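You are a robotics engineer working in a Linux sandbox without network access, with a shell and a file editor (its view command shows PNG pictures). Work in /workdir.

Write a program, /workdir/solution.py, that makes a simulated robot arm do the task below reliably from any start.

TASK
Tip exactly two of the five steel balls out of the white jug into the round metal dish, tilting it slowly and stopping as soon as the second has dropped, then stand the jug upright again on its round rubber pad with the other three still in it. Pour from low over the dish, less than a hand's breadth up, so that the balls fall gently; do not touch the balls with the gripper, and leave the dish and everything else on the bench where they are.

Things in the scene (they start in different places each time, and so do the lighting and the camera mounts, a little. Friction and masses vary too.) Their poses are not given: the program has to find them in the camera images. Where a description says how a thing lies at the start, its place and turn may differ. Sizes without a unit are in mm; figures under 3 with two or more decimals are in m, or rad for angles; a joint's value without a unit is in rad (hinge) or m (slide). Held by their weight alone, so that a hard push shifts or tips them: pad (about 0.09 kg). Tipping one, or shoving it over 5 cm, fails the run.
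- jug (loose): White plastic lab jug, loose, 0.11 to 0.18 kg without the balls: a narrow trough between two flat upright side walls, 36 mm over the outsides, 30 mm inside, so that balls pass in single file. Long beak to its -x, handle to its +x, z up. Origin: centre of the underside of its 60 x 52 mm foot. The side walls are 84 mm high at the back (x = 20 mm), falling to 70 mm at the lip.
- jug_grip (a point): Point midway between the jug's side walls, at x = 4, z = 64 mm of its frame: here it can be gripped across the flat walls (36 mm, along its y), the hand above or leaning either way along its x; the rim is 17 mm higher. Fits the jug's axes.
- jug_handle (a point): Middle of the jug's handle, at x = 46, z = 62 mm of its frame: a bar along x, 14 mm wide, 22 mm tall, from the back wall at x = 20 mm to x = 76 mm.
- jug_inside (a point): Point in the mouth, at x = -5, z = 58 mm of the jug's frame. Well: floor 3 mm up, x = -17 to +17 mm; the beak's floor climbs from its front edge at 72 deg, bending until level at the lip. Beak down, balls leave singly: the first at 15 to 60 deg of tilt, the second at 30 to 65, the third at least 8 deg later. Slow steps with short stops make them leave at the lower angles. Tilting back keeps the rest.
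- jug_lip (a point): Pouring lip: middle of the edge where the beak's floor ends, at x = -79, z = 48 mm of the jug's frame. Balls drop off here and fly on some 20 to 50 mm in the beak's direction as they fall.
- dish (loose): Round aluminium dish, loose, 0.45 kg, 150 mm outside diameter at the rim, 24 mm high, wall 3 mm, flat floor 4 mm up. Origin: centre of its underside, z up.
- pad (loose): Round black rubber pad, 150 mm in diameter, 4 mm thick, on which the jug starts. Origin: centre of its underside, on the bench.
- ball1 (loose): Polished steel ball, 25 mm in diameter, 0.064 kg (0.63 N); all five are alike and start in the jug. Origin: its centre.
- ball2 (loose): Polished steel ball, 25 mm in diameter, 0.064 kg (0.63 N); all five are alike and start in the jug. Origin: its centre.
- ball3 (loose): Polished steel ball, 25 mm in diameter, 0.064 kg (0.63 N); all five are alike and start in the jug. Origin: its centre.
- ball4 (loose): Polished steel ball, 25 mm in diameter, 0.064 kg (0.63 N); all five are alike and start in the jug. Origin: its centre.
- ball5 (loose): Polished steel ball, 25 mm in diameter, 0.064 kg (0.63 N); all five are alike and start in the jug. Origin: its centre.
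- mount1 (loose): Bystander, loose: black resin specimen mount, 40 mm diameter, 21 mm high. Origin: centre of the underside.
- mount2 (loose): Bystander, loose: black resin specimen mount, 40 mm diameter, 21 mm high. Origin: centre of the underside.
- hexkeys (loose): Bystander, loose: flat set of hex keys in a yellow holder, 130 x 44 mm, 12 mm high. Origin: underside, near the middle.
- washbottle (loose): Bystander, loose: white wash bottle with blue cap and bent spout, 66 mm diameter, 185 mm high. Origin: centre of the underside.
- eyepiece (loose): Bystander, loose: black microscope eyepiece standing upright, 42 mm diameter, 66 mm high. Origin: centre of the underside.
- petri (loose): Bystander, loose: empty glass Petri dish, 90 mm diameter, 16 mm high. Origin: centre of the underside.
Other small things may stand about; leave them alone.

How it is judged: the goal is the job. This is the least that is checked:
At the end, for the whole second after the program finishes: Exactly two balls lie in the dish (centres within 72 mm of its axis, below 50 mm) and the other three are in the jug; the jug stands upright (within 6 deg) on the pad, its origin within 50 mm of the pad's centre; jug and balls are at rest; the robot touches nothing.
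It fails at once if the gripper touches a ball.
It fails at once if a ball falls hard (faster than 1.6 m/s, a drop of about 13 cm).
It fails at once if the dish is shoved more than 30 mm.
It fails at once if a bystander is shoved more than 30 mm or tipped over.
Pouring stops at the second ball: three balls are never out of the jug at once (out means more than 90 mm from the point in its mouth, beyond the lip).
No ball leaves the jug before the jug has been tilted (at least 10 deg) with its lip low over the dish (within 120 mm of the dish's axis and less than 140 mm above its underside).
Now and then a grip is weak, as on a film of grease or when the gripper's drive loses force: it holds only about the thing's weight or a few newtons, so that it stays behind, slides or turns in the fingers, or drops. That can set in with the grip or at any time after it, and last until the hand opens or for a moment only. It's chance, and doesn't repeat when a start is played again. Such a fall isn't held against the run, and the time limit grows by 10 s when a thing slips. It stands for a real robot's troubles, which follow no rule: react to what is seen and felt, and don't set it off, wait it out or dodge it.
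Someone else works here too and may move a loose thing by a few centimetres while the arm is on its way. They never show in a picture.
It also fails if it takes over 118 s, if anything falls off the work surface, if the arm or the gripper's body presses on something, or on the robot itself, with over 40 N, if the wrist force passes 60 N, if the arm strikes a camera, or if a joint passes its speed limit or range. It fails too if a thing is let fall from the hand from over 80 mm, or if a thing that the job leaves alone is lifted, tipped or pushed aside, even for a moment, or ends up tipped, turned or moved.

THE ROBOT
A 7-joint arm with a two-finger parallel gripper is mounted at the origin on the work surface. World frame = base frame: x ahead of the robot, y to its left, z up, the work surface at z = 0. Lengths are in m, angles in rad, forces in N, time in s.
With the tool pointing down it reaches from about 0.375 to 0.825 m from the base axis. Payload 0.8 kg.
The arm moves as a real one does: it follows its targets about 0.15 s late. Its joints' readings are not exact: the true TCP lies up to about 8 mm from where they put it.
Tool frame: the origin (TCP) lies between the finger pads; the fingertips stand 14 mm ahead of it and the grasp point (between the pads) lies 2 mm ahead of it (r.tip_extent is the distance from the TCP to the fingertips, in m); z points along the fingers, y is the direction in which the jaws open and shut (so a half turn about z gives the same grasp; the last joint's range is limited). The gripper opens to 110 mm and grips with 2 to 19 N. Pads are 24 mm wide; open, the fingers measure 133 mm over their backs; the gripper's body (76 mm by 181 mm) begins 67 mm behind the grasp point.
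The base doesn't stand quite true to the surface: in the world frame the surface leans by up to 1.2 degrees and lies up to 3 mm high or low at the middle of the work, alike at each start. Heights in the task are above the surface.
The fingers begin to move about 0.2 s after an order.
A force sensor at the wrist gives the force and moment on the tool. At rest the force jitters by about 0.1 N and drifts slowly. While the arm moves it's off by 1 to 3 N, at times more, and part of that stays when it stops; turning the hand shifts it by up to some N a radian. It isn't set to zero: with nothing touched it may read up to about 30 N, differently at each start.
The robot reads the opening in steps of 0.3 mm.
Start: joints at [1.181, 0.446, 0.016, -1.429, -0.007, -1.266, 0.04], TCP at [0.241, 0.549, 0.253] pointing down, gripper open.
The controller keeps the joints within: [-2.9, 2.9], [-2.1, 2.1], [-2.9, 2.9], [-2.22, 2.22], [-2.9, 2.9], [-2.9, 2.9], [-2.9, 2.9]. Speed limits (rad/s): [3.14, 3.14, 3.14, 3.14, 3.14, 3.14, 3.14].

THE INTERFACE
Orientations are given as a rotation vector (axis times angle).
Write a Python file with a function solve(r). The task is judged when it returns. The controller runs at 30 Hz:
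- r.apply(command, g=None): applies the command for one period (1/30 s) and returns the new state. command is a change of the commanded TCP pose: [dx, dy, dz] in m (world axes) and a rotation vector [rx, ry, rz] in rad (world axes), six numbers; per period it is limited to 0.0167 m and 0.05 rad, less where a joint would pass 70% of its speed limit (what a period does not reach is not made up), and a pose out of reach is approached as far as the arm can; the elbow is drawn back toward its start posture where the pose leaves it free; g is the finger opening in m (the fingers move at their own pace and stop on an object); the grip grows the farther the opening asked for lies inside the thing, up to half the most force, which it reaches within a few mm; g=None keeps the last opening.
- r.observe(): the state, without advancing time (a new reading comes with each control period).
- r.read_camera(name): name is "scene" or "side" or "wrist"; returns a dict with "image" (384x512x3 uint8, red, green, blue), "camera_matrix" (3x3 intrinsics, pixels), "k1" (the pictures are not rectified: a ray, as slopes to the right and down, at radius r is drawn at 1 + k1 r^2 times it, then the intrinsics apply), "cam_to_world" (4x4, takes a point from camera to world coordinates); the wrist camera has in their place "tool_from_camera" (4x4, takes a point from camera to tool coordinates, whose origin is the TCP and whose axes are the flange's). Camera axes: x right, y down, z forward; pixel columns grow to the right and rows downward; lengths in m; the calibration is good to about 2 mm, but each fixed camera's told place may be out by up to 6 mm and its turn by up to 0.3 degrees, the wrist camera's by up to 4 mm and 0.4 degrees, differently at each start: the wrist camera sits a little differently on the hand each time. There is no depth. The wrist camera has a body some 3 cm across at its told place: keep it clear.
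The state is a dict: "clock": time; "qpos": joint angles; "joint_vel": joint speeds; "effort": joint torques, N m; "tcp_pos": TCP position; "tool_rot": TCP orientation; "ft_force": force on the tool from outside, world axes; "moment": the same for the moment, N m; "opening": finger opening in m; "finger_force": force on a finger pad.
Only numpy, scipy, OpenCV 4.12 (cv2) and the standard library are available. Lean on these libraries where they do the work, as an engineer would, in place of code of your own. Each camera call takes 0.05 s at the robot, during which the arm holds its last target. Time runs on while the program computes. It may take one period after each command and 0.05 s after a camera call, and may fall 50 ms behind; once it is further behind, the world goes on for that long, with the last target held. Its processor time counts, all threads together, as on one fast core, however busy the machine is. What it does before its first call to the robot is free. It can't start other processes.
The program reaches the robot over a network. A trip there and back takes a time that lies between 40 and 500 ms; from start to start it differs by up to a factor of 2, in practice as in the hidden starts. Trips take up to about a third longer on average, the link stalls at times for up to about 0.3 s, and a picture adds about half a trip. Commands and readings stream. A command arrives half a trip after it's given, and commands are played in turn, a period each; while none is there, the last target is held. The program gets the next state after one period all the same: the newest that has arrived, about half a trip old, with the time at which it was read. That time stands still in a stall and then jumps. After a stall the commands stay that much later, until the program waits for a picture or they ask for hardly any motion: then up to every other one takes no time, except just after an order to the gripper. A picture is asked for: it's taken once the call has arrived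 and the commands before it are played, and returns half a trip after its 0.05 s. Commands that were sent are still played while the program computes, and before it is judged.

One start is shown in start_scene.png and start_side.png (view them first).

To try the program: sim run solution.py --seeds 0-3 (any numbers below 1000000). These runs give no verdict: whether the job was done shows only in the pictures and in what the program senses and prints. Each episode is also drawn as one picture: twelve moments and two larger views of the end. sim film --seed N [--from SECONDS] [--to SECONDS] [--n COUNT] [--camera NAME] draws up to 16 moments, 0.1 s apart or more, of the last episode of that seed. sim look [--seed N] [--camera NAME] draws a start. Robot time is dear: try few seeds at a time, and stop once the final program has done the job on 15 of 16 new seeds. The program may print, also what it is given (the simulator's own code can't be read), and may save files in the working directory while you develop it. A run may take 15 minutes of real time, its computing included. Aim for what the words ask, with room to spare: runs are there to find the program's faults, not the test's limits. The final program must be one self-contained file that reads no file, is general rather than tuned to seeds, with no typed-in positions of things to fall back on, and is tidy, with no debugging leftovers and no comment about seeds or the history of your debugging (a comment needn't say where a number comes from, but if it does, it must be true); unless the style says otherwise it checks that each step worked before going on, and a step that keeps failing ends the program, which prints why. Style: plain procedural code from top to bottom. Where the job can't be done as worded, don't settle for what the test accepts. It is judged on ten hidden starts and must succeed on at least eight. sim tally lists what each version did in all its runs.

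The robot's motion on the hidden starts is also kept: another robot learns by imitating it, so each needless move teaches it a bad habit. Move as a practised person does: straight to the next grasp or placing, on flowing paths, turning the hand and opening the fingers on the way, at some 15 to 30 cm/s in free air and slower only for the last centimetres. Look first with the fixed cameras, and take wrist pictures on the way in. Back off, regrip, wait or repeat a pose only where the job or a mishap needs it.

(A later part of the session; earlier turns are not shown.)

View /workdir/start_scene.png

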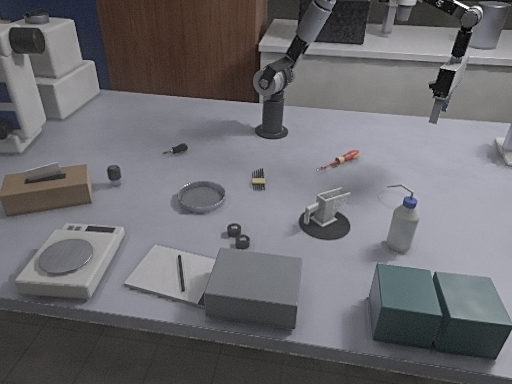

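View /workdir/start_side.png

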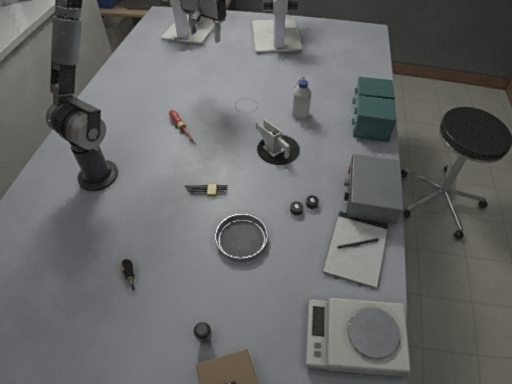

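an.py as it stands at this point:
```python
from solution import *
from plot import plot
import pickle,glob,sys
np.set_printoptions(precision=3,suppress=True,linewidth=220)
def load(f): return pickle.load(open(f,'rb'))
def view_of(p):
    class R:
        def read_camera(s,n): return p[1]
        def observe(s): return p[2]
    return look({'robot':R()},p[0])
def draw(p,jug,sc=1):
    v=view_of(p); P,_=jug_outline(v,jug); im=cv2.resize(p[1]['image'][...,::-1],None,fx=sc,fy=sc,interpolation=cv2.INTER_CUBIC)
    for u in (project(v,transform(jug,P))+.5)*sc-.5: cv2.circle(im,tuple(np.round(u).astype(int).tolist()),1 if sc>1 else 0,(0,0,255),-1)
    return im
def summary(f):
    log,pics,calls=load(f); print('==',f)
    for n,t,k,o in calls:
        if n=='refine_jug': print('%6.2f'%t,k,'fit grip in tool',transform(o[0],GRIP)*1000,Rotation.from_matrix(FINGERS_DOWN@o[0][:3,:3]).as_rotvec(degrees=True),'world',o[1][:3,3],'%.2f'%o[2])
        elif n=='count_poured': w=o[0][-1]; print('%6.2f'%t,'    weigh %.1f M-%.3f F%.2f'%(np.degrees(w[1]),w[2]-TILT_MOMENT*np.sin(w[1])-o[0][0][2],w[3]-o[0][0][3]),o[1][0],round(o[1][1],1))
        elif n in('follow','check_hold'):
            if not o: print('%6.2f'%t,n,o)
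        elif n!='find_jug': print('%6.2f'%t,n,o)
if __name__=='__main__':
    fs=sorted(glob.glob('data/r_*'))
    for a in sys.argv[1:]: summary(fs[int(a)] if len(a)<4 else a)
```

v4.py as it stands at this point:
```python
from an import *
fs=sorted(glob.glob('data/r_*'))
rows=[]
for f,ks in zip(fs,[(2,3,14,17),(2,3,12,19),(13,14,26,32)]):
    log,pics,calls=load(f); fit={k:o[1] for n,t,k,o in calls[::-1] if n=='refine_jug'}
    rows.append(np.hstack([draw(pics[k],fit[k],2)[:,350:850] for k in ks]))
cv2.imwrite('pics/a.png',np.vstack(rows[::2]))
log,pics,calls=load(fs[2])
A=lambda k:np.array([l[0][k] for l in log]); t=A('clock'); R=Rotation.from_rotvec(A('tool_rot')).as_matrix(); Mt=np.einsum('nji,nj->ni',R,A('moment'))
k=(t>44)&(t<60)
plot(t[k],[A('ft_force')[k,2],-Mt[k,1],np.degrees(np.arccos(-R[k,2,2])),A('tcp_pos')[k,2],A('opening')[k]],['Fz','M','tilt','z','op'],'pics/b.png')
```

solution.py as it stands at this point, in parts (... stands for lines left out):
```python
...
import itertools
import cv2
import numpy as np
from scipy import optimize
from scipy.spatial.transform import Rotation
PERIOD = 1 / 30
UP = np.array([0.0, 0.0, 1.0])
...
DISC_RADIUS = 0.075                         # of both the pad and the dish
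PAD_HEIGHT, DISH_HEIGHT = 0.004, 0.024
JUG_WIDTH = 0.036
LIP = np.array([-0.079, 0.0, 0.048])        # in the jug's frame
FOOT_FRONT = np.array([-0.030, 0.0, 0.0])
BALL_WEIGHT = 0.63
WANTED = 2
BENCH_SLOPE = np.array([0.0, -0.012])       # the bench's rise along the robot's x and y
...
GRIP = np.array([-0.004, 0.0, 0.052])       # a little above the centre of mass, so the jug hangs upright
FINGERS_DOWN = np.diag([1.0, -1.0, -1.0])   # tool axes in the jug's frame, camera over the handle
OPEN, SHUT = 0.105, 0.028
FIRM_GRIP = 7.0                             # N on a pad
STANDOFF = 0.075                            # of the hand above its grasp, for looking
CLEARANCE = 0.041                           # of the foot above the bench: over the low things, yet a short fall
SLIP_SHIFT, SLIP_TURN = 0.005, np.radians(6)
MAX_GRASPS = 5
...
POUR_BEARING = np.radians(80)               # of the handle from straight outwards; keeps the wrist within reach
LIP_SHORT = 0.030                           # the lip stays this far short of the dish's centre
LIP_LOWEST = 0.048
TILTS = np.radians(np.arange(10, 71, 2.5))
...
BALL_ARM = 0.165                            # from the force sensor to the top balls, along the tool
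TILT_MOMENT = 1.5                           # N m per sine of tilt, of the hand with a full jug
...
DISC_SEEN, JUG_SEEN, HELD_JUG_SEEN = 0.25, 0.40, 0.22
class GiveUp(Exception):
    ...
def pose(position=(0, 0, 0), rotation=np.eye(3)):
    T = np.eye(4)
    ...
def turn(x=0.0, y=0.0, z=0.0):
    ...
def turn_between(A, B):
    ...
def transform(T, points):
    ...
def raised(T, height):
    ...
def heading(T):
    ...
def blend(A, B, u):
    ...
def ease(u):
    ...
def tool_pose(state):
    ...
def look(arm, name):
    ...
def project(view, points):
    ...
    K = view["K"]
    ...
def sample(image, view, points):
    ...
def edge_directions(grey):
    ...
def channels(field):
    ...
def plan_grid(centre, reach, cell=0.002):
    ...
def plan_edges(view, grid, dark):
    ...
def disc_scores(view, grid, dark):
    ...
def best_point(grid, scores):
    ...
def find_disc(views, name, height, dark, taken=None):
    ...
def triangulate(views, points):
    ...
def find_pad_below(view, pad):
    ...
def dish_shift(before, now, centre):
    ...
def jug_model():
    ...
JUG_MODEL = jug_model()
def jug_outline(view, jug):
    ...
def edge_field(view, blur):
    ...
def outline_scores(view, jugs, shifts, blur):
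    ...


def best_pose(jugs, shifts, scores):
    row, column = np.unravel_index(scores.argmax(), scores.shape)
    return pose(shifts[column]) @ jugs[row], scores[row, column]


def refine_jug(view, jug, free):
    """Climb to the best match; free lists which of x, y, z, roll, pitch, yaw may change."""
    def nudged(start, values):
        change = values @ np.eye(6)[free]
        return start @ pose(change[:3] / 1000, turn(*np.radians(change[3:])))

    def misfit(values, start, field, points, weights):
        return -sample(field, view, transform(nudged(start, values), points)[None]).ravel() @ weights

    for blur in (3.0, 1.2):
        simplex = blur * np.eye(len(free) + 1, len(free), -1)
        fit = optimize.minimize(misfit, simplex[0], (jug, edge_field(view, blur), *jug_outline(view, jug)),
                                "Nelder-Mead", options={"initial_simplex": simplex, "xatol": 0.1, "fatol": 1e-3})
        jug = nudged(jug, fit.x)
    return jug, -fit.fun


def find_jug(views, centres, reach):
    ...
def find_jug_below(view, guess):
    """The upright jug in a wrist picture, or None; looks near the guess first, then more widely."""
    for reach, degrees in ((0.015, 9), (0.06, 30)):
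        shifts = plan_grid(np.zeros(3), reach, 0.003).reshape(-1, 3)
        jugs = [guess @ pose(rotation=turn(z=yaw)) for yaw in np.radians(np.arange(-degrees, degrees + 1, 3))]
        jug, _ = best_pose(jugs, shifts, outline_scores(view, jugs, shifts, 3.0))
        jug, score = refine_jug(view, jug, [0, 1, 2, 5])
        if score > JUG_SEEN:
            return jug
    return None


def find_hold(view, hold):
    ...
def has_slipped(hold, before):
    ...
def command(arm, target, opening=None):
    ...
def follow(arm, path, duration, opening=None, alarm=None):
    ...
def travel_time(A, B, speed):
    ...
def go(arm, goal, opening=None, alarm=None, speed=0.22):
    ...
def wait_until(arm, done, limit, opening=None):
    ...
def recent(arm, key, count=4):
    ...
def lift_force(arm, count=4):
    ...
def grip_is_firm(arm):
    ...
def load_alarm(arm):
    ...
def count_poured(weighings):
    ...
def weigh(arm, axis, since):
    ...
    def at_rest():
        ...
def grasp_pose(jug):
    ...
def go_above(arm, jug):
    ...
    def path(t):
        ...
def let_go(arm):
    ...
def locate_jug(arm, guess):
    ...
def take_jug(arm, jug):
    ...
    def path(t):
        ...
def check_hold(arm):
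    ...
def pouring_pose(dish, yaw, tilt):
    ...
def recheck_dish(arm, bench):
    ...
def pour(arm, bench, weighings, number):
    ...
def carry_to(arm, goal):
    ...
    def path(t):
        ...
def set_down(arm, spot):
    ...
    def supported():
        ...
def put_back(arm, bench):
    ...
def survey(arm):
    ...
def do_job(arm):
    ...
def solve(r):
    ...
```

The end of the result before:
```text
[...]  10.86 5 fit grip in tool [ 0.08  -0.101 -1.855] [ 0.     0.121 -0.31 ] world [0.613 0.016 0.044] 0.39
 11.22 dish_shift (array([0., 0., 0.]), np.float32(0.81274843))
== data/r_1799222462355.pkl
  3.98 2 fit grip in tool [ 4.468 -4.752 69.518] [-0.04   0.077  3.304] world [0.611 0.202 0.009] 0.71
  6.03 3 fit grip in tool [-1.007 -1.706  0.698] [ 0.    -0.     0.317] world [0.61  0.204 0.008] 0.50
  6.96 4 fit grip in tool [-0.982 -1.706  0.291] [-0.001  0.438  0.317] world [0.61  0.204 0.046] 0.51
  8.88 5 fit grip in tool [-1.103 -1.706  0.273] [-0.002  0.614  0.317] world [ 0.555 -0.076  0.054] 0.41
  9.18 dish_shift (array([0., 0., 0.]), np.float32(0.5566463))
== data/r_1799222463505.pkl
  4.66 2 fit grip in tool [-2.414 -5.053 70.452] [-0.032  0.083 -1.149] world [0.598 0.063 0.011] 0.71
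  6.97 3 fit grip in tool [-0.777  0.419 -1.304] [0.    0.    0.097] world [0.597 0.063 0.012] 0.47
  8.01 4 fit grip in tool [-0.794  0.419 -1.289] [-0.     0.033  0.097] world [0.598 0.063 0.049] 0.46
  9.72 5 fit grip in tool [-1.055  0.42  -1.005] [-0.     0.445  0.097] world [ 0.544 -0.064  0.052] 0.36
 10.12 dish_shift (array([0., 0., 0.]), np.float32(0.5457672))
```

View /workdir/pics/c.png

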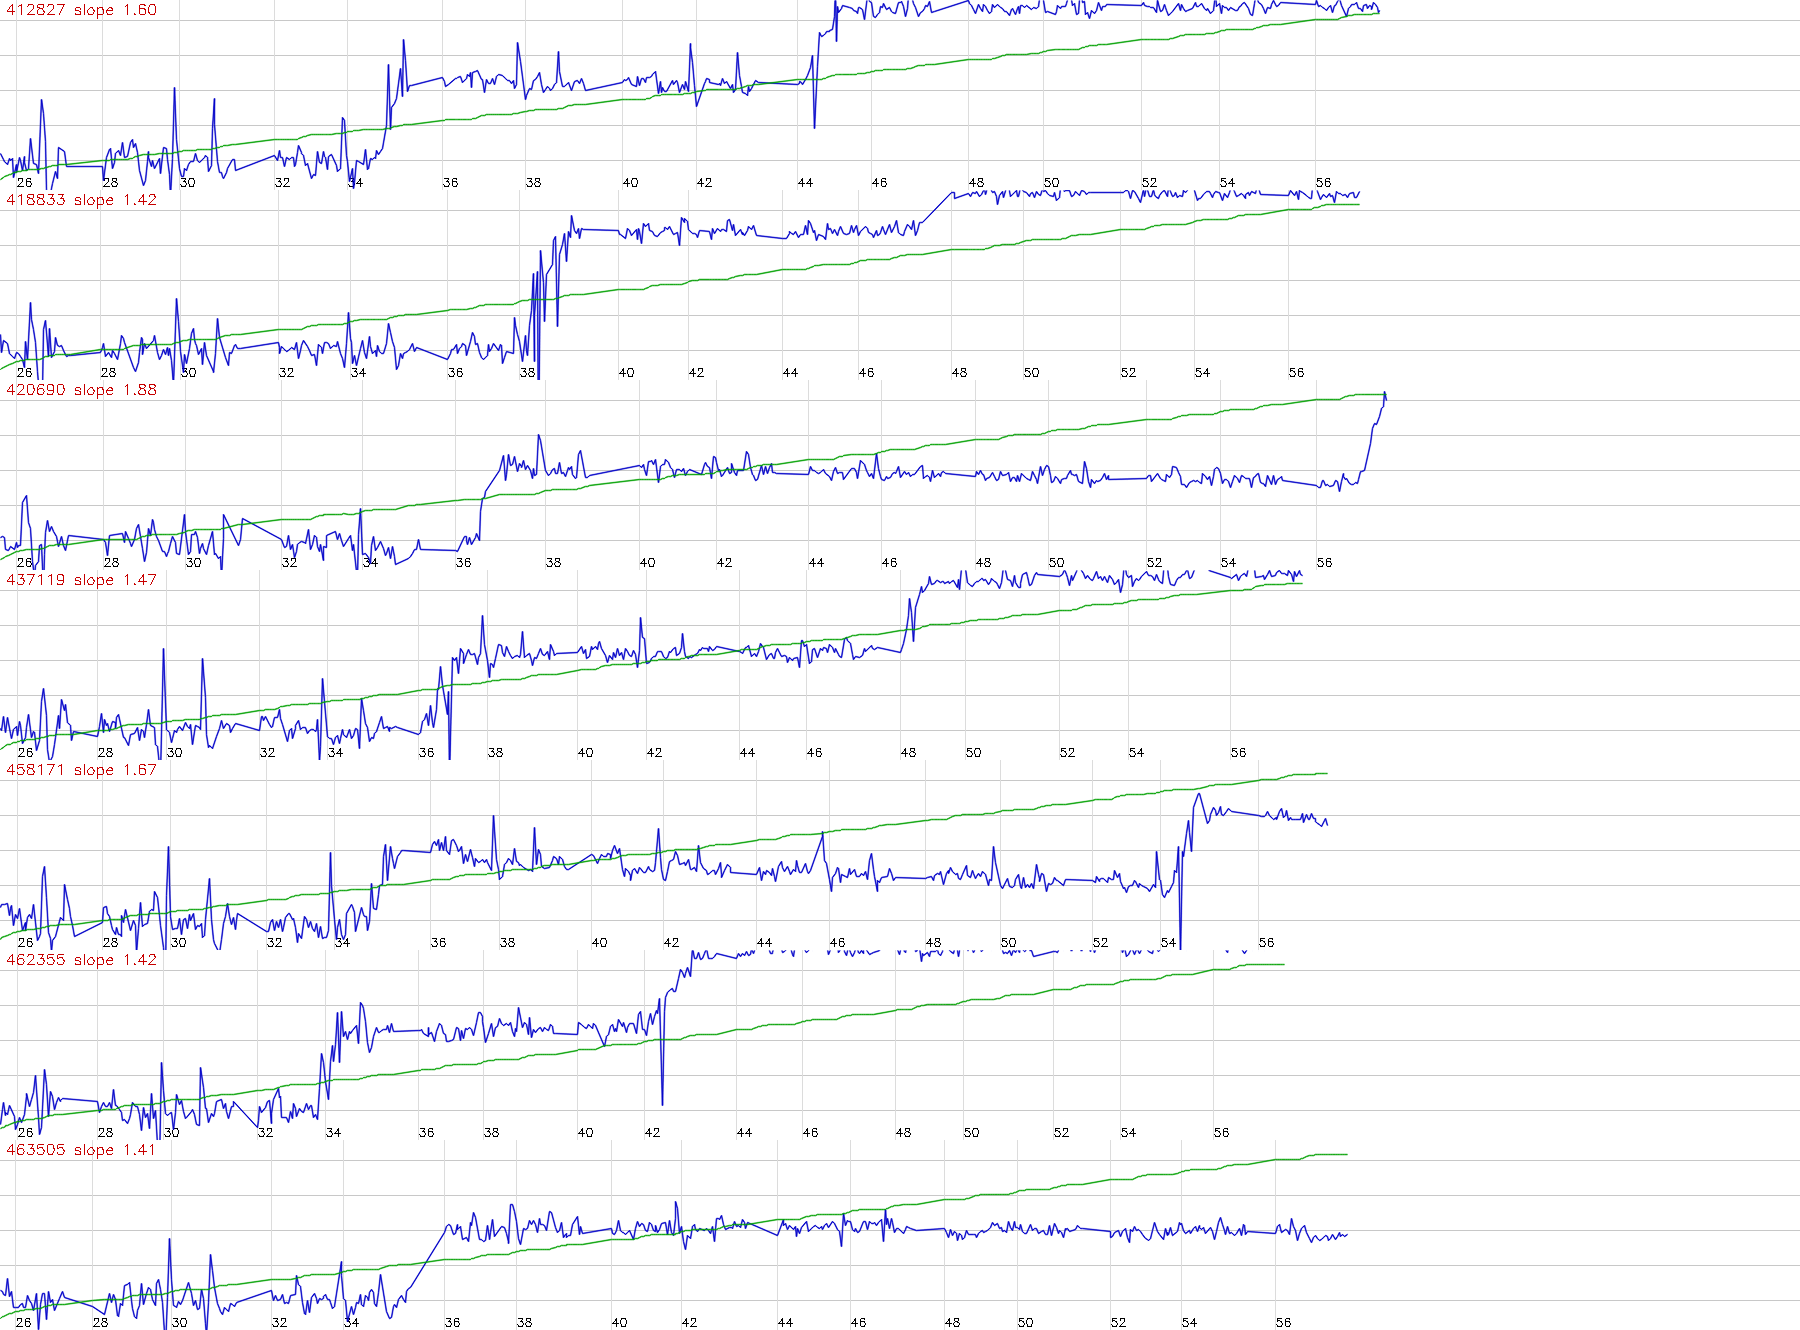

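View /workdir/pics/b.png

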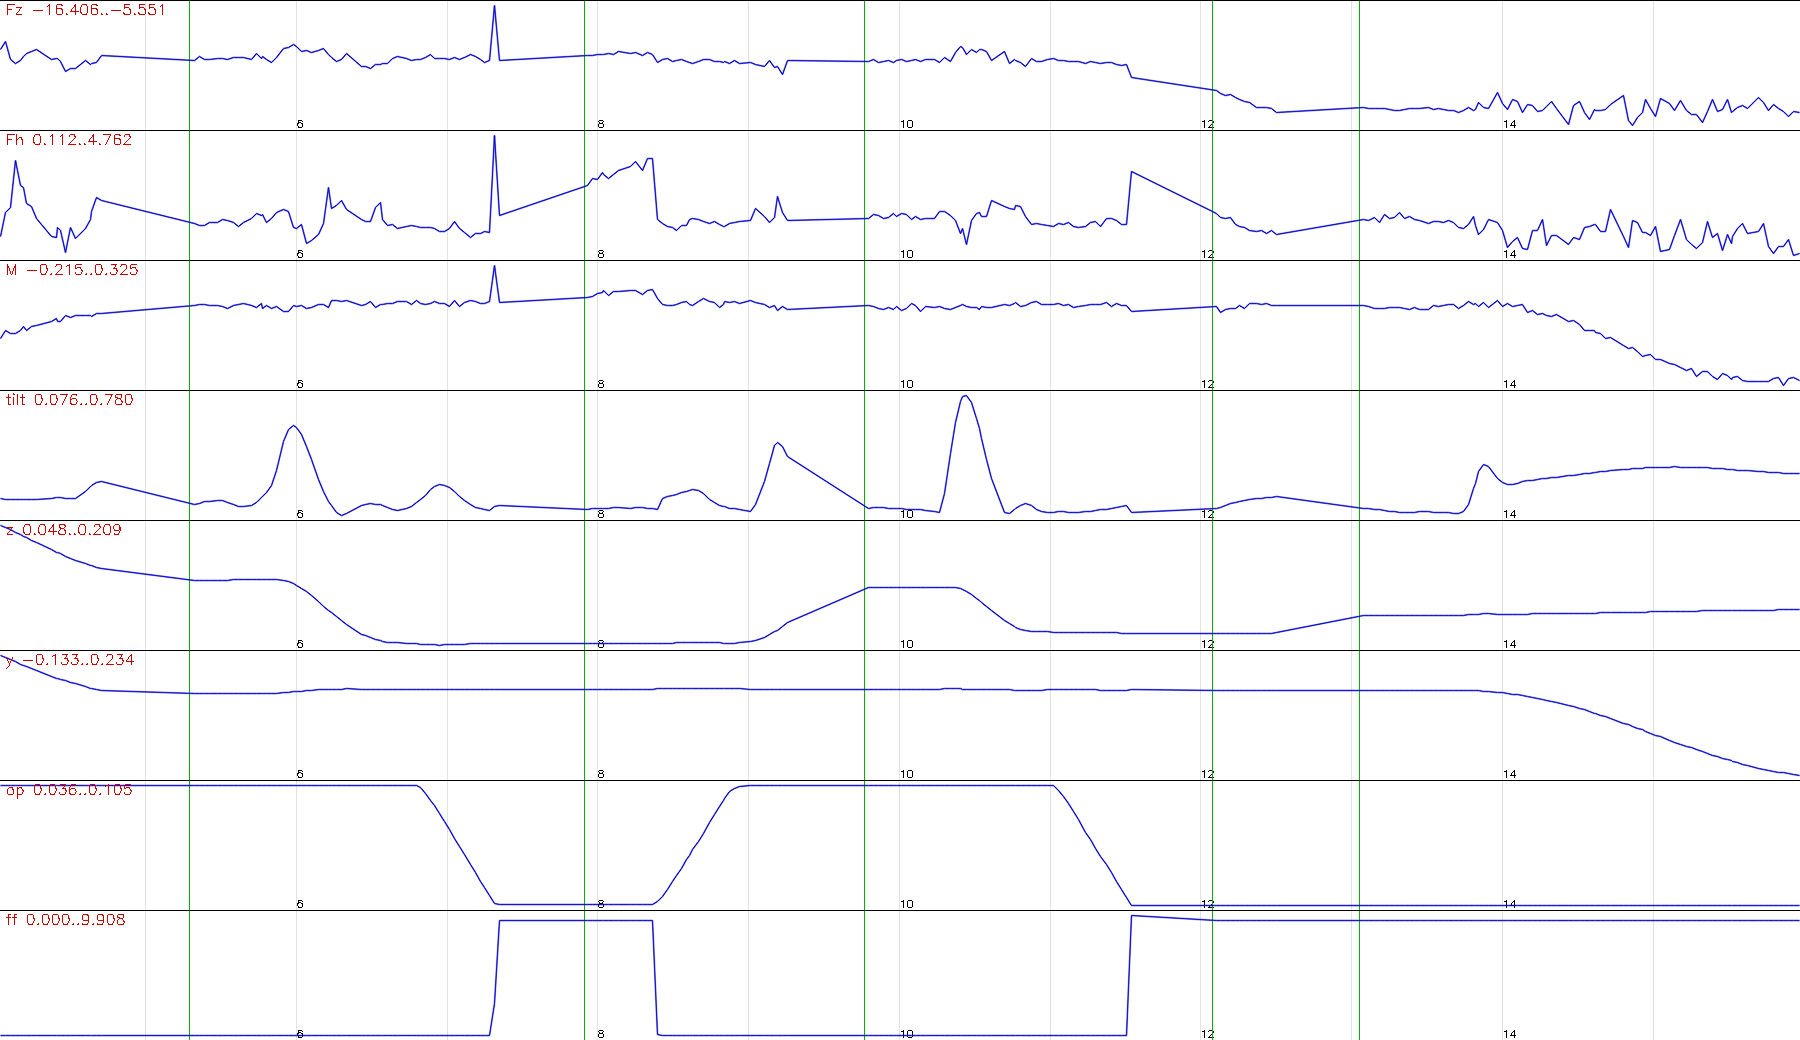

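```bash
cd /workdir; cat > v7.py <<'E'
from an import *
import solution
f=[f for f in glob.glob('data/r_*') if '418833' in f][0]
log,pics,calls=load(f)
A=lambda k:np.array([l[0][k] for l in log]); t=A('clock'); R=Rotation.from_rotvec(A('tool_rot')).as_matrix(); th=np.degrees(np.arccos(-R[:,2,2]))
print(t[np.argmax(th>37.6)])
log,pics,calls=load(sorted(glob.glob('data/r_*'))[2]); jug=[o[1] for n,t,k,o in calls if n=='refine_jug'][-1]
v=view_of(pics[34]); jug,_=refine_jug(v,jug,[0,1,2,5])
a=np.radians(np.arange(72,-3,-.1)); P=np.c_[-79+65.2*np.sin(a),0*a,-17.2+65.2*np.cos(a)]/1000
W=P[:,None]+np.linspace(-.012,.012,200)[:,None]*[0,1,0]
im=sample(v['grey'],v,transform(jug,W)); im=np.clip((im-np.median(im[400:]))*500+128,0,255).astype(np.uint8); im=cv2.cvtColor(im,cv2.COLOR_GRAY2BGR)
for d in range(72,-1,-4): cv2.putText(im,'-%d'%d,(0,(72-d)*10+4),0,.4,(0,0,255))
log,pics,calls=load(f); k=[i for i,p in enumerate(pics) if p[0]=='wrist'][-1]; v=view_of(pics[k]); h=[o[0] for n,t,k,o in calls if n=='refine_jug'][-1]
im2=sample(v['grey'],v,transform(v['tool']@h,W)); im2=cv2.cvtColor(np.clip((im2-np.median(im2[200:400]))*400+128,0,255).astype(np.uint8),cv2.COLOR_GRAY2BGR)
cv2.imwrite('pics/a.png',np.hstack([im,im2]))
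E
T=$(python3 v7.py); echo $T; sim film --seed 2 --from $(python3 -c "print($T-.3)") --to $(python3 -c "print($T+1.2)") --n 16 --camera wrist
```

View /workdir/pics/a.png

```text
23.375
picture: /workdir/pics/part_1_2.png
```

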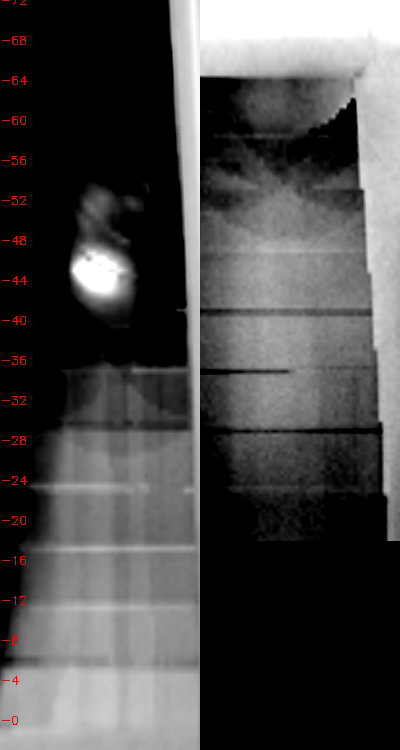

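View /workdir/pics/part_1_2.png

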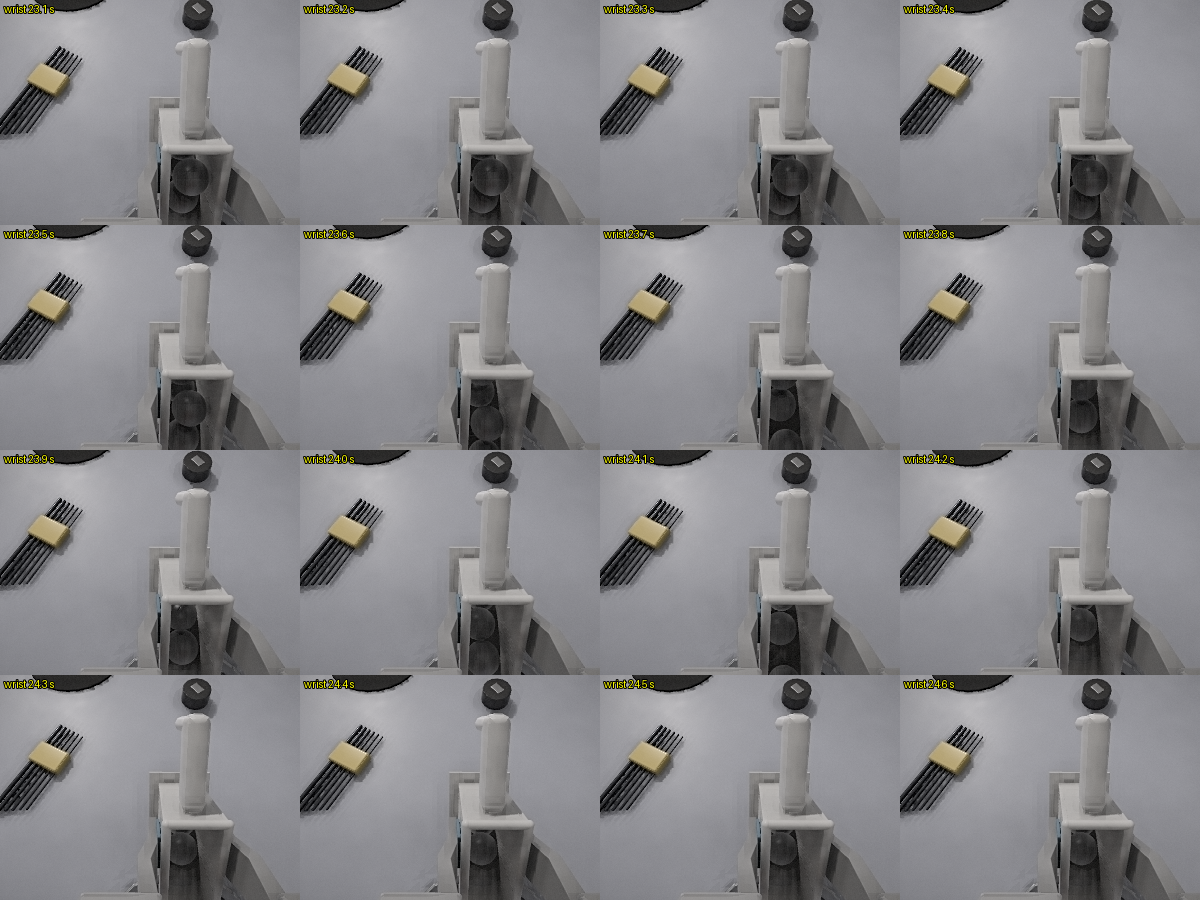

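```bash
cd /workdir; cat > balls.py <<'E'
import numpy as np, itertools
r=.0125;m=.064;I=.4*m*r*r;dt=4e-4
ang=np.radians(np.arange(72,-1,-6)); V=np.vstack([[-.017,.003],[-.017,.003]+np.cumsum(np.c_[-np.cos(ang),np.sin(ang)]*.00637,0)]).astype(np.float32)
SA=V[:-1];SD=V[1:]-V[:-1];SL=(SD**2).sum(1)
pairs=list(itertools.combinations(range(5),2))
IA=np.array([a for a,b in pairs]+list(range(5))*4); NC=len(IA)
MA=np.zeros((5,NC),np.float32);MA[IA,np.arange(NC)]=1; MB=np.zeros((5,NC),np.float32);MB[[b for a,b in pairs],np.arange(10)]=1
D=(MA-MB);S=(MA+MB)
def cross(a,b): return np.stack([a[1]*b[2]-a[2]*b[1],a[2]*b[0]-a[0]*b[2],a[0]*b[1]-a[1]*b[0]])
def run(prof,T,B,seed,mu=(.2,.6),mur=(0,2e-4),roll=0.,zeta=.7,mub=None,stop=True):
    """prof(t,n_out_delayed)-> commanded tilt deg; arrays are (3,contact,B)"""
    g=np.random.default_rng(seed); f=np.float32
    muw=g.uniform(*mu,B); MU=np.tile(muw,(NC,1)).astype(f); MUR=g.uniform(*mur,B).astype(f)
    if mub is not None: MU[:10]*=mub
    x=np.zeros((3,5,B),f); x[0]=np.array([4,-14,4,-29,-12])[:,None]*1e-3; x[2]=np.array([16,34,52,54,73])[:,None]*1e-3
    x[1]=g.uniform(-2.4e-3,2.4e-3,(5,B)); v=x*0; w=x*0; sp=np.zeros((3,NC,B),f); rs=sp.copy()
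    th=np.zeros(B);th1=th.copy();om=th.copy(); out=np.full((5,B),np.inf); outa=out.copy(); k=2e4; c=zeta*2*np.sqrt(k*m/2)*.7
    n=np.zeros((3,NC,B),f); pen=np.zeros((NC,B),f); n[2,15:20]=1; n[0,20:25]=-1
    for i in range(int(T/dt)):
        t=i*dt
        if i%10==0: cmd=np.radians(prof(t,out))
        th1+=(cmd-th1)*dt/.06; o=(th1-th)/.06; al=(o-om)/dt; om=o; th+=om*dt
        d=D[:,:10].T@x; L=np.sqrt((d*d).sum(0)); n[:,:10]=d/L; pen[:10]=2*r-L
        if i%5==0:
            px=x[0][...,None]-SA[:,0];pz=x[2][...,None]-SA[:,1]; u=np.clip((px*SD[:,0]+pz*SD[:,1])/SL,0,1); j=((px-u*SD[:,0])**2+(pz-u*SD[:,1])**2).argmin(-1); a=SA[j];dd=SD[j]
        px=x[0]-a[...,0];pz=x[2]-a[...,1]; u=np.clip((px*dd[...,0]+pz*dd[...,1])/SL[0],0,1); px-=u*dd[...,0];pz-=u*dd[...,1]; L=np.hypot(px,pz)
        n[0,10:15]=px/L;n[2,10:15]=pz/L;pen[10:15]=r-L
        pen[15:20]=r+.003-x[2];pen[20:25]=x[0]+r-.017;n[1,25:]=-np.sign(x[1]);pen[25:]=np.abs(x[1])+r-.015
        vr=D.T@v-r*cross(S.T@w,n); vn=(vr*n).sum(0); N=np.maximum(k*pen-c*vn,0)*(pen>0); vt=vr-vn*n
        sp+=vt*dt; sp-=(sp*n).sum(0)*n; Ft=-.3*k*sp-5*vt; sc=np.minimum(1,MU*N/(np.sqrt((Ft*Ft).sum(0))+1e-9)); Ft*=sc; sp*=sc
        wr=D.T@w; rs+=wr*dt; Tr=-.1*rs-3e-4*wr; sc=np.minimum(1,MUR*N/(np.sqrt((Tr*Tr).sum(0))+1e-12)); Tr*=sc; rs*=sc
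        F=D@(N*n+Ft); Tq=S@(-r*cross(n,Ft))+D@Tr
        ro=np.radians(roll)*min(1,max(0,t-.6))
        F[0]+=m*(-9.81*np.sin(th)*np.cos(ro)+al*(x[2]-.048)).astype(f); F[2]+=m*(-9.81*np.cos(th)*np.cos(ro)-al*(x[0]+.079)).astype(f); F[1]+=m*9.81*np.sin(ro)
        v+=F*(dt/m); w+=Tq*(dt/I); x+=v*dt
        gone=x[0]<-.079; new=gone&np.isinf(out); out[new]=t; outa[new]=np.broadcast_to(np.degrees(th),out.shape)[new]
        if gone.any():
            v*=~gone; w*=~gone; x[0]=np.where(gone,-1-np.arange(5)[:,None],x[0]); x[2]=np.where(gone,1,x[2])
        if i==int(.55/dt): x0=x.copy()
    o=np.argsort(out,0)
    return np.take_along_axis(out,o,0),np.take_along_axis(outa,o,0),muw,MUR,x0
E
cat > b1.py <<'E'
import os; os.environ['OPENBLAS_NUM_THREADS']='1'
from balls import *
from multiprocessing import Pool
np.set_printoptions(precision=1,suppress=True,linewidth=200)
def job(kw):
    return run(lambda t,o:np.interp(t,[0,.6,1.8,11],[0,0,28,58]),11,120,0,**kw)
K=[dict(mu=(.05,.2)),dict(mu=(.2,.5)),dict(mu=(.5,1.)),dict(mu=(.1,.5),mur=(3e-4,1e-3))]
for kw,(t,a,mu,mur,x0) in zip(K,Pool(4).map(job,K)):
    print(kw,np.median(x0,2)[[0,2]]*1000); print(np.percentile(np.minimum(a,99),[5,25,50,75,95],axis=1).T); print('triple',np.mean(t[2]-t[1]<.9),'pair',np.mean(t[1]-t[0]<.5))
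E
time python3 b1.py 2>/dev/null
```

```text
{'mu': (0.05, 0.2)} [[  4.5 -16.    4.6 -33.4 -12.7]
 [ 15.5  29.4  42.7  46.9  60.2]]
[[28.5 29.  29.4 30.  31.9]
 [30.  30.7 31.3 32.4 35.9]
 [37.2 39.3 40.3 42.1 43.2]
 [40.8 41.8 43.5 50.3 50.9]
 [99.  99.  99.  99.  99. ]]
triple 0.06666666666666667 pair 0.6916666666666667
{'mu': (0.2, 0.5)} [[  4.5 -16.2   4.6 -33.7 -12.9]
 [ 15.5  29.6  43.   47.2  60.3]]
[[30.9 33.3 34.6 35.9 36.8]
 [31.6 33.9 35.  36.3 37.2]
 [42.8 46.1 49.3 51.1 53.4]
 [43.4 46.5 49.7 51.5 53.6]
 [99.  99.  99.  99.  99. ]]
triple 0.0 pair 1.0
{'mu': (0.5, 1.0)} [[  4.5 -16.1   4.6 -33.6 -12.8]
 [ 15.5  29.5  43.   47.1  60.5]]
[[36.5 37.9 38.6 39.4 40.3]
 [36.9 38.2 39.  39.7 40.6]
 [53.4 56.1 99.  99.  99. ]
 [53.7 56.3 99.  99.  99. ]
 [99.  99.  99.  99.  99. ]]
triple 0.0 pair 1.0
{'mu': (0.1, 0.5), 'mur': (0.0003, 0.001)} [[  4.5 -16.1   4.6 -33.7 -12.9]
 [ 15.5  29.6  43.2  47.2  60.7]]
[[34.9 38.4 40.  42.5 45.3]
 [35.5 38.8 40.4 42.9 45.7]
 [42.4 49.2 53.7 55.7 99. ]
 [46.  49.9 54.1 55.9 99. ]
 [99.  99.  99.  99.  99. ]]
triple 0.0 pair 1.0

real	0m8.953s
user	0m34.614s
sys	0m0.088s
```

```bash
cd /workdir; python3 - <<'E'
s=open('balls.py').read()
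s=s.replace("stop=True):","chat=None):").replace("        d=D[:,:10].T@x;","""        if chat is not None and i%10==0:
            if i==0: MU0=MU.copy(); last=np.full(B,-9.); fac=g.uniform(*chat,B)
            if t>.7: last=np.where(((v*v).sum(0).max(0)>.12**2),t,last); MU=(MU0*np.where(t-last<.15,fac,1)).astype(f)
        d=D[:,:10].T@x;""")
open('balls.py','w').write(s)
E
cat > b2.py <<'E'
import os; os.environ['OPENBLAS_NUM_THREADS']='1'
from balls import *
from multiprocessing import Pool
np.set_printoptions(precision=1,suppress=True,linewidth=200)
def ease(u): u=np.clip(u,0,1); return u**3*(10-15*u+6*u*u)
def mk(step,A,up,down,rest,start=32,cap=99):
    C=up+down+rest
    def prof(t,out):
        if t<2.5: return np.interp(t,[0,.6,2.2],[0,0,start-max(A,step)])+0*out[0]
        k=int((t-2.5)/C); u=t-2.5-k*C; p=start+k*step; lo=lambda p:min(p-A,cap)
        b=lo(p-step) if k else start-max(A,step)
        th=b+(p-b)*ease(u/up)+(lo(p)-p)*ease((u-up)/max(down,1e-3))
        t2=np.sort(out,0)[1]; ks=np.ceil((t2-2.5+.3)/C); ts=2.5+ks*C
        return np.where(t>ts,(np.minimum(start+(ks-1)*step-A,cap))*(1-ease((t-ts)/1.2)),th)
    return prof,C
def job(a):
    p,kw=a; prof,C=mk(*p); T=2.5+C*int((47-32)/p[0]+1)
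    t,an,mu,mur,x0=run(prof,T,200,1,**{**dict(mu=(.2,.8),mur=(0,4e-4),chat=(0,.6)),**kw})
    ok=np.isfinite(t[1])
    return '%s %s third %.3f not2 %.3f split %.2f time %s ang %s'%(p,kw,np.isfinite(t[2]).mean(),1-ok.mean(),np.mean(t[1][ok]-t[0][ok]>1),np.percentile(t[1][ok]-2.5,[10,50,90]),np.percentile(an[1][ok],[10,50,90]))
if __name__=='__main__':
  K=[((2.5,0,.3,0,.9),{}),((1,0,.3,0,.6),{}),((1,0,.3,0,.6),dict(roll=20)),((1,0,.3,0,.6),dict(zeta=.2,chat=None)),
   ((2,4,.5,.35,.7),{}),((2,6,.6,.4,.7),{}),((2,8,.7,.45,.7),{}),((2,10,.8,.5,.7),{}),((3,8,.7,.45,.7),{}),((2,6,.9,.6,.7),{}),((2,8,1,.7,.7),{}),((2,0,.6,.4,.7,32,30),{})]
  for l in Pool(4).imap(job,K): print(l)
E
time python3 b2.py 2>/dev/null
```

```text

real	0m12.633s
user	0m48.231s
sys	0m1.472s
```

```bash
cd /workdir; time python3 b2.py 2>&1 | tail -20
```

```text
    result = _quantile(arr,
                       quantiles=q,
    ...<2 lines>...
                       out=out,
                       weights=wgt)
    slices_having_nans = np.isnan(arr[-1, ...])
                                  ~~~^^^^^^^^^
IndexError: index -1 is out of bounds for axis 0 with size 0
"""

The above exception was the direct cause of the following exception:

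Traceback (most recent call last):
  File "/workdir/b2.py", line 24, in <module>
    for l in Pool(4).imap(job,K): print(l)
             ~~~~~~~~~~~~^^^^^^^
IndexError: index -1 is out of bounds for axis 0 with size 0

real	0m12.622s
user	0m47.291s
sys	0m2.336s
```

```bash
cd /workdir; sed -i 's/+0\*out\[0\]//; s/t2=np.sort(out,0)\[1\]/t2=np.minimum(np.sort(out,0)[1],999)/' b2.py; time python3 b2.py 2>&1 | tail -20
```

```text
(2.5, 0, 0.3, 0, 0.9) {} third 0.315 not2 0.000 split 0.00 time [1.1 3.2 4.4] ang [32.  37.  39.5]
(1, 0, 0.3, 0, 0.6) {} third 0.265 not2 0.000 split 0.00 time [1.  4.6 7.1] ang [32. 36. 39.]
(1, 0, 0.3, 0, 0.6) {'roll': 20} third 0.360 not2 0.000 split 0.00 time [ 2.1  7.1 10. ] ang [33.6 39.  42. ]
(1, 0, 0.3, 0, 0.6) {'zeta': 0.2, 'chat': None} third 0.000 not2 0.000 split 0.00 time [1.  4.6 7.1] ang [32.1 36.  39. ]
(2, 4, 0.5, 0.35, 0.7) {} third 0.100 not2 0.000 split 0.08 time [2.7 5.6 7.2] ang [30.  34.  36.2]
(2, 6, 0.6, 0.4, 0.7) {} third 0.040 not2 0.000 split 0.18 time [3.2 6.1 7.9] ang [28.1 32.3 34.7]
(2, 8, 0.7, 0.45, 0.7) {} third 0.025 not2 0.000 split 0.27 time [4.7 6.7 8.6] ang [28.  31.  33.7]
(2, 10, 0.8, 0.5, 0.7) {} third 0.035 not2 0.000 split 0.30 time [5.  7.3 9.2] ang [26.  30.2 34.2]
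(3, 8, 0.7, 0.45, 0.7) {} third 0.100 not2 0.000 split 0.17 time [3.1 4.9 6.6] ang [27.5 31.2 35.9]
(2, 6, 0.9, 0.6, 0.7) {} third 0.130 not2 0.000 split 0.08 time [ 3.5  7.8 10.1] ang [28.4 32.9 37.2]
(2, 8, 1, 0.7, 0.7) {} third 0.145 not2 0.000 split 0.09 time [ 3.8  8.5 11. ] ang [27.9 32.7 37.3]
(2, 0, 0.6, 0.4, 0.7, 32, 30) {} third 0.010 not2 0.000 split 0.14 time [2.7 6.1 7.9] ang [30.  30.2 32.7]

real	1m3.139s
user	3m38.737s
sys	0m5.679s
```

```bash
cd /workdir; cat > b3.py <<'E'
from b2 import *
def job2(p):
    prof,C=mk(*p); T=2.5+C*int((50-p[5])/p[0]+1)
    t,an,mu,mur,x0=run(prof,T,400,2,mu=(.12,.9),mur=(0,6e-4),chat=(0,.7))
    ok=np.isfinite(t[1]); k=np.floor((t[1]-2.5)/C); pk=p[5]+k*p[0]; bad=np.isfinite(t[2])
    return '%s third %.3f not2 %.3f split %.2f rocks %s badpeaks %s badsplit %d'%(p,bad.mean(),1-ok.mean(),np.mean(t[1][ok]-t[0][ok]>1),np.percentile(k[ok]+1,[10,50,90]),np.sort(pk[bad]).astype(int),np.sum((t[1]-t[0]>1)&bad))
if __name__=='__main__':
  K=[(2,0,.6,.4,.7,35,30),(2,0,.6,.4,.7,35,28),(2,0,.6,.4,.7,35,32),(2,0,.45,.4,.7,35,30),(2.5,0,.6,.4,.7,35,30),(2.5,0,.5,.35,.7,35,29),(1.5,0,.6,.4,.7,35,30),(2,0,.8,.4,.7,35,30),(2,0,.6,.5,.7,35,29),(2,0,.5,.5,.7,35,29),(2,0,.6,.3,.7,35,30),(3,0,.5,.35,.7,35,29)]
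  for l in Pool(4).imap(job2,K): print(l)
E
time python3 b3.py 2>/dev/null
```

```text
(2, 0, 0.6, 0.4, 0.7, 35, 30) third 0.070 not2 0.000 split 0.06 rocks [1. 3. 4.] badpeaks [35 35 35 35 35 35 35 35 35 35 35 35 35 37 37 37 39 39 39 41 41 41 41 43 43 43 43 43] badsplit 3
(2, 0, 0.6, 0.4, 0.7, 35, 28) third 0.072 not2 0.000 split 0.19 rocks [1. 3. 4.] badpeaks [35 35 35 35 35 35 35 35 35 35 35 35 37 37 39 39 39 39 39 41 41 41 41 41 41 43 43 43 43] badsplit 7
(2, 0, 0.6, 0.4, 0.7, 35, 32) third 0.107 not2 0.000 split 0.01 rocks [1. 2. 4.] badpeaks [35 35 35 35 35 35 35 35 35 35 35 35 35 35 35 35 37 37 37 37 37 37 37 37 37 37 37 37 37 39 39 39 39 39 39 41 41 41 41 41 41 43 43] badsplit 0
(2, 0, 0.45, 0.4, 0.7, 35, 30) third 0.052 not2 0.000 split 0.08 rocks [1. 3. 4.] badpeaks [35 35 35 35 35 35 35 35 35 35 35 37 37 39 39 39 41 41 41 43 43] badsplit 0
(2.5, 0, 0.6, 0.4, 0.7, 35, 30) third 0.075 not2 0.000 split 0.09 rocks [1. 2. 4.] badpeaks [35 35 35 35 35 35 35 35 35 35 35 35 37 37 37 37 37 37 37 40 40 40 40 42 42 42 42 42 42 42] badsplit 1
(2.5, 0, 0.5, 0.35, 0.7, 35, 29) third 0.065 not2 0.000 split 0.19 rocks [1. 3. 4.] badpeaks [35 35 35 35 35 35 35 35 37 40 40 40 40 42 42 42 42 42 42 42 42 42 42 42 45 45] badsplit 11
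(1.5, 0, 0.6, 0.4, 0.7, 35, 30) third 0.092 not2 0.000 split 0.08 rocks [1. 3. 5.] badpeaks [35 35 35 35 35 35 35 35 35 35 35 35 35 35 35 35 35 35 35 35 35 36 36 38 38 39 39 39 39 39 41 41 41 41 42 42 42] badsplit 5
(2, 0, 0.8, 0.4, 0.7, 35, 30) third 0.080 not2 0.000 split 0.04 rocks [1. 3. 4.] badpeaks [35 35 35 35 35 35 35 35 35 35 35 35 35 35 35 35 35 37 37 37 37 37 39 39 39 39 39 39 41 41 43 43] badsplit 1
(2, 0, 0.6, 0.5, 0.7, 35, 29) third 0.072 not2 0.000 split 0.07 rocks [1. 3. 4.] badpeaks [35 35 35 35 35 35 35 35 35 35 35 35 35 35 37 37 37 37 39 39 39 39 41 41 41 41 43 43 43] badsplit 4
(2, 0, 0.5, 0.5, 0.7, 35, 29) third 0.068 not2 0.000 split 0.08 rocks [1. 3. 4.] badpeaks [35 35 35 35 35 35 35 35 35 35 35 35 37 37 39 39 39 39 41 41 41 41 43 43 43 43 43] badsplit 3
(2, 0, 0.6, 0.3, 0.7, 35, 30) third 0.062 not2 0.000 split 0.10 rocks [1. 3. 4.] badpeaks [35 35 35 35 35 35 35 35 35 35 35 35 37 37 39 39 39 39 41 41 41 43 43 43 43] badsplit 1
(3, 0, 0.5, 0.35, 0.7, 35, 29) third 0.052 not2 0.000 split 0.16 rocks [1. 2. 3.] badpeaks [35 35 35 35 35 35 38 38 38 41 41 41 41 41 41 41 44 44 44 44 44] badsplit 4

real	1m30.908s
user	5m25.843s
sys	0m19.667s
```

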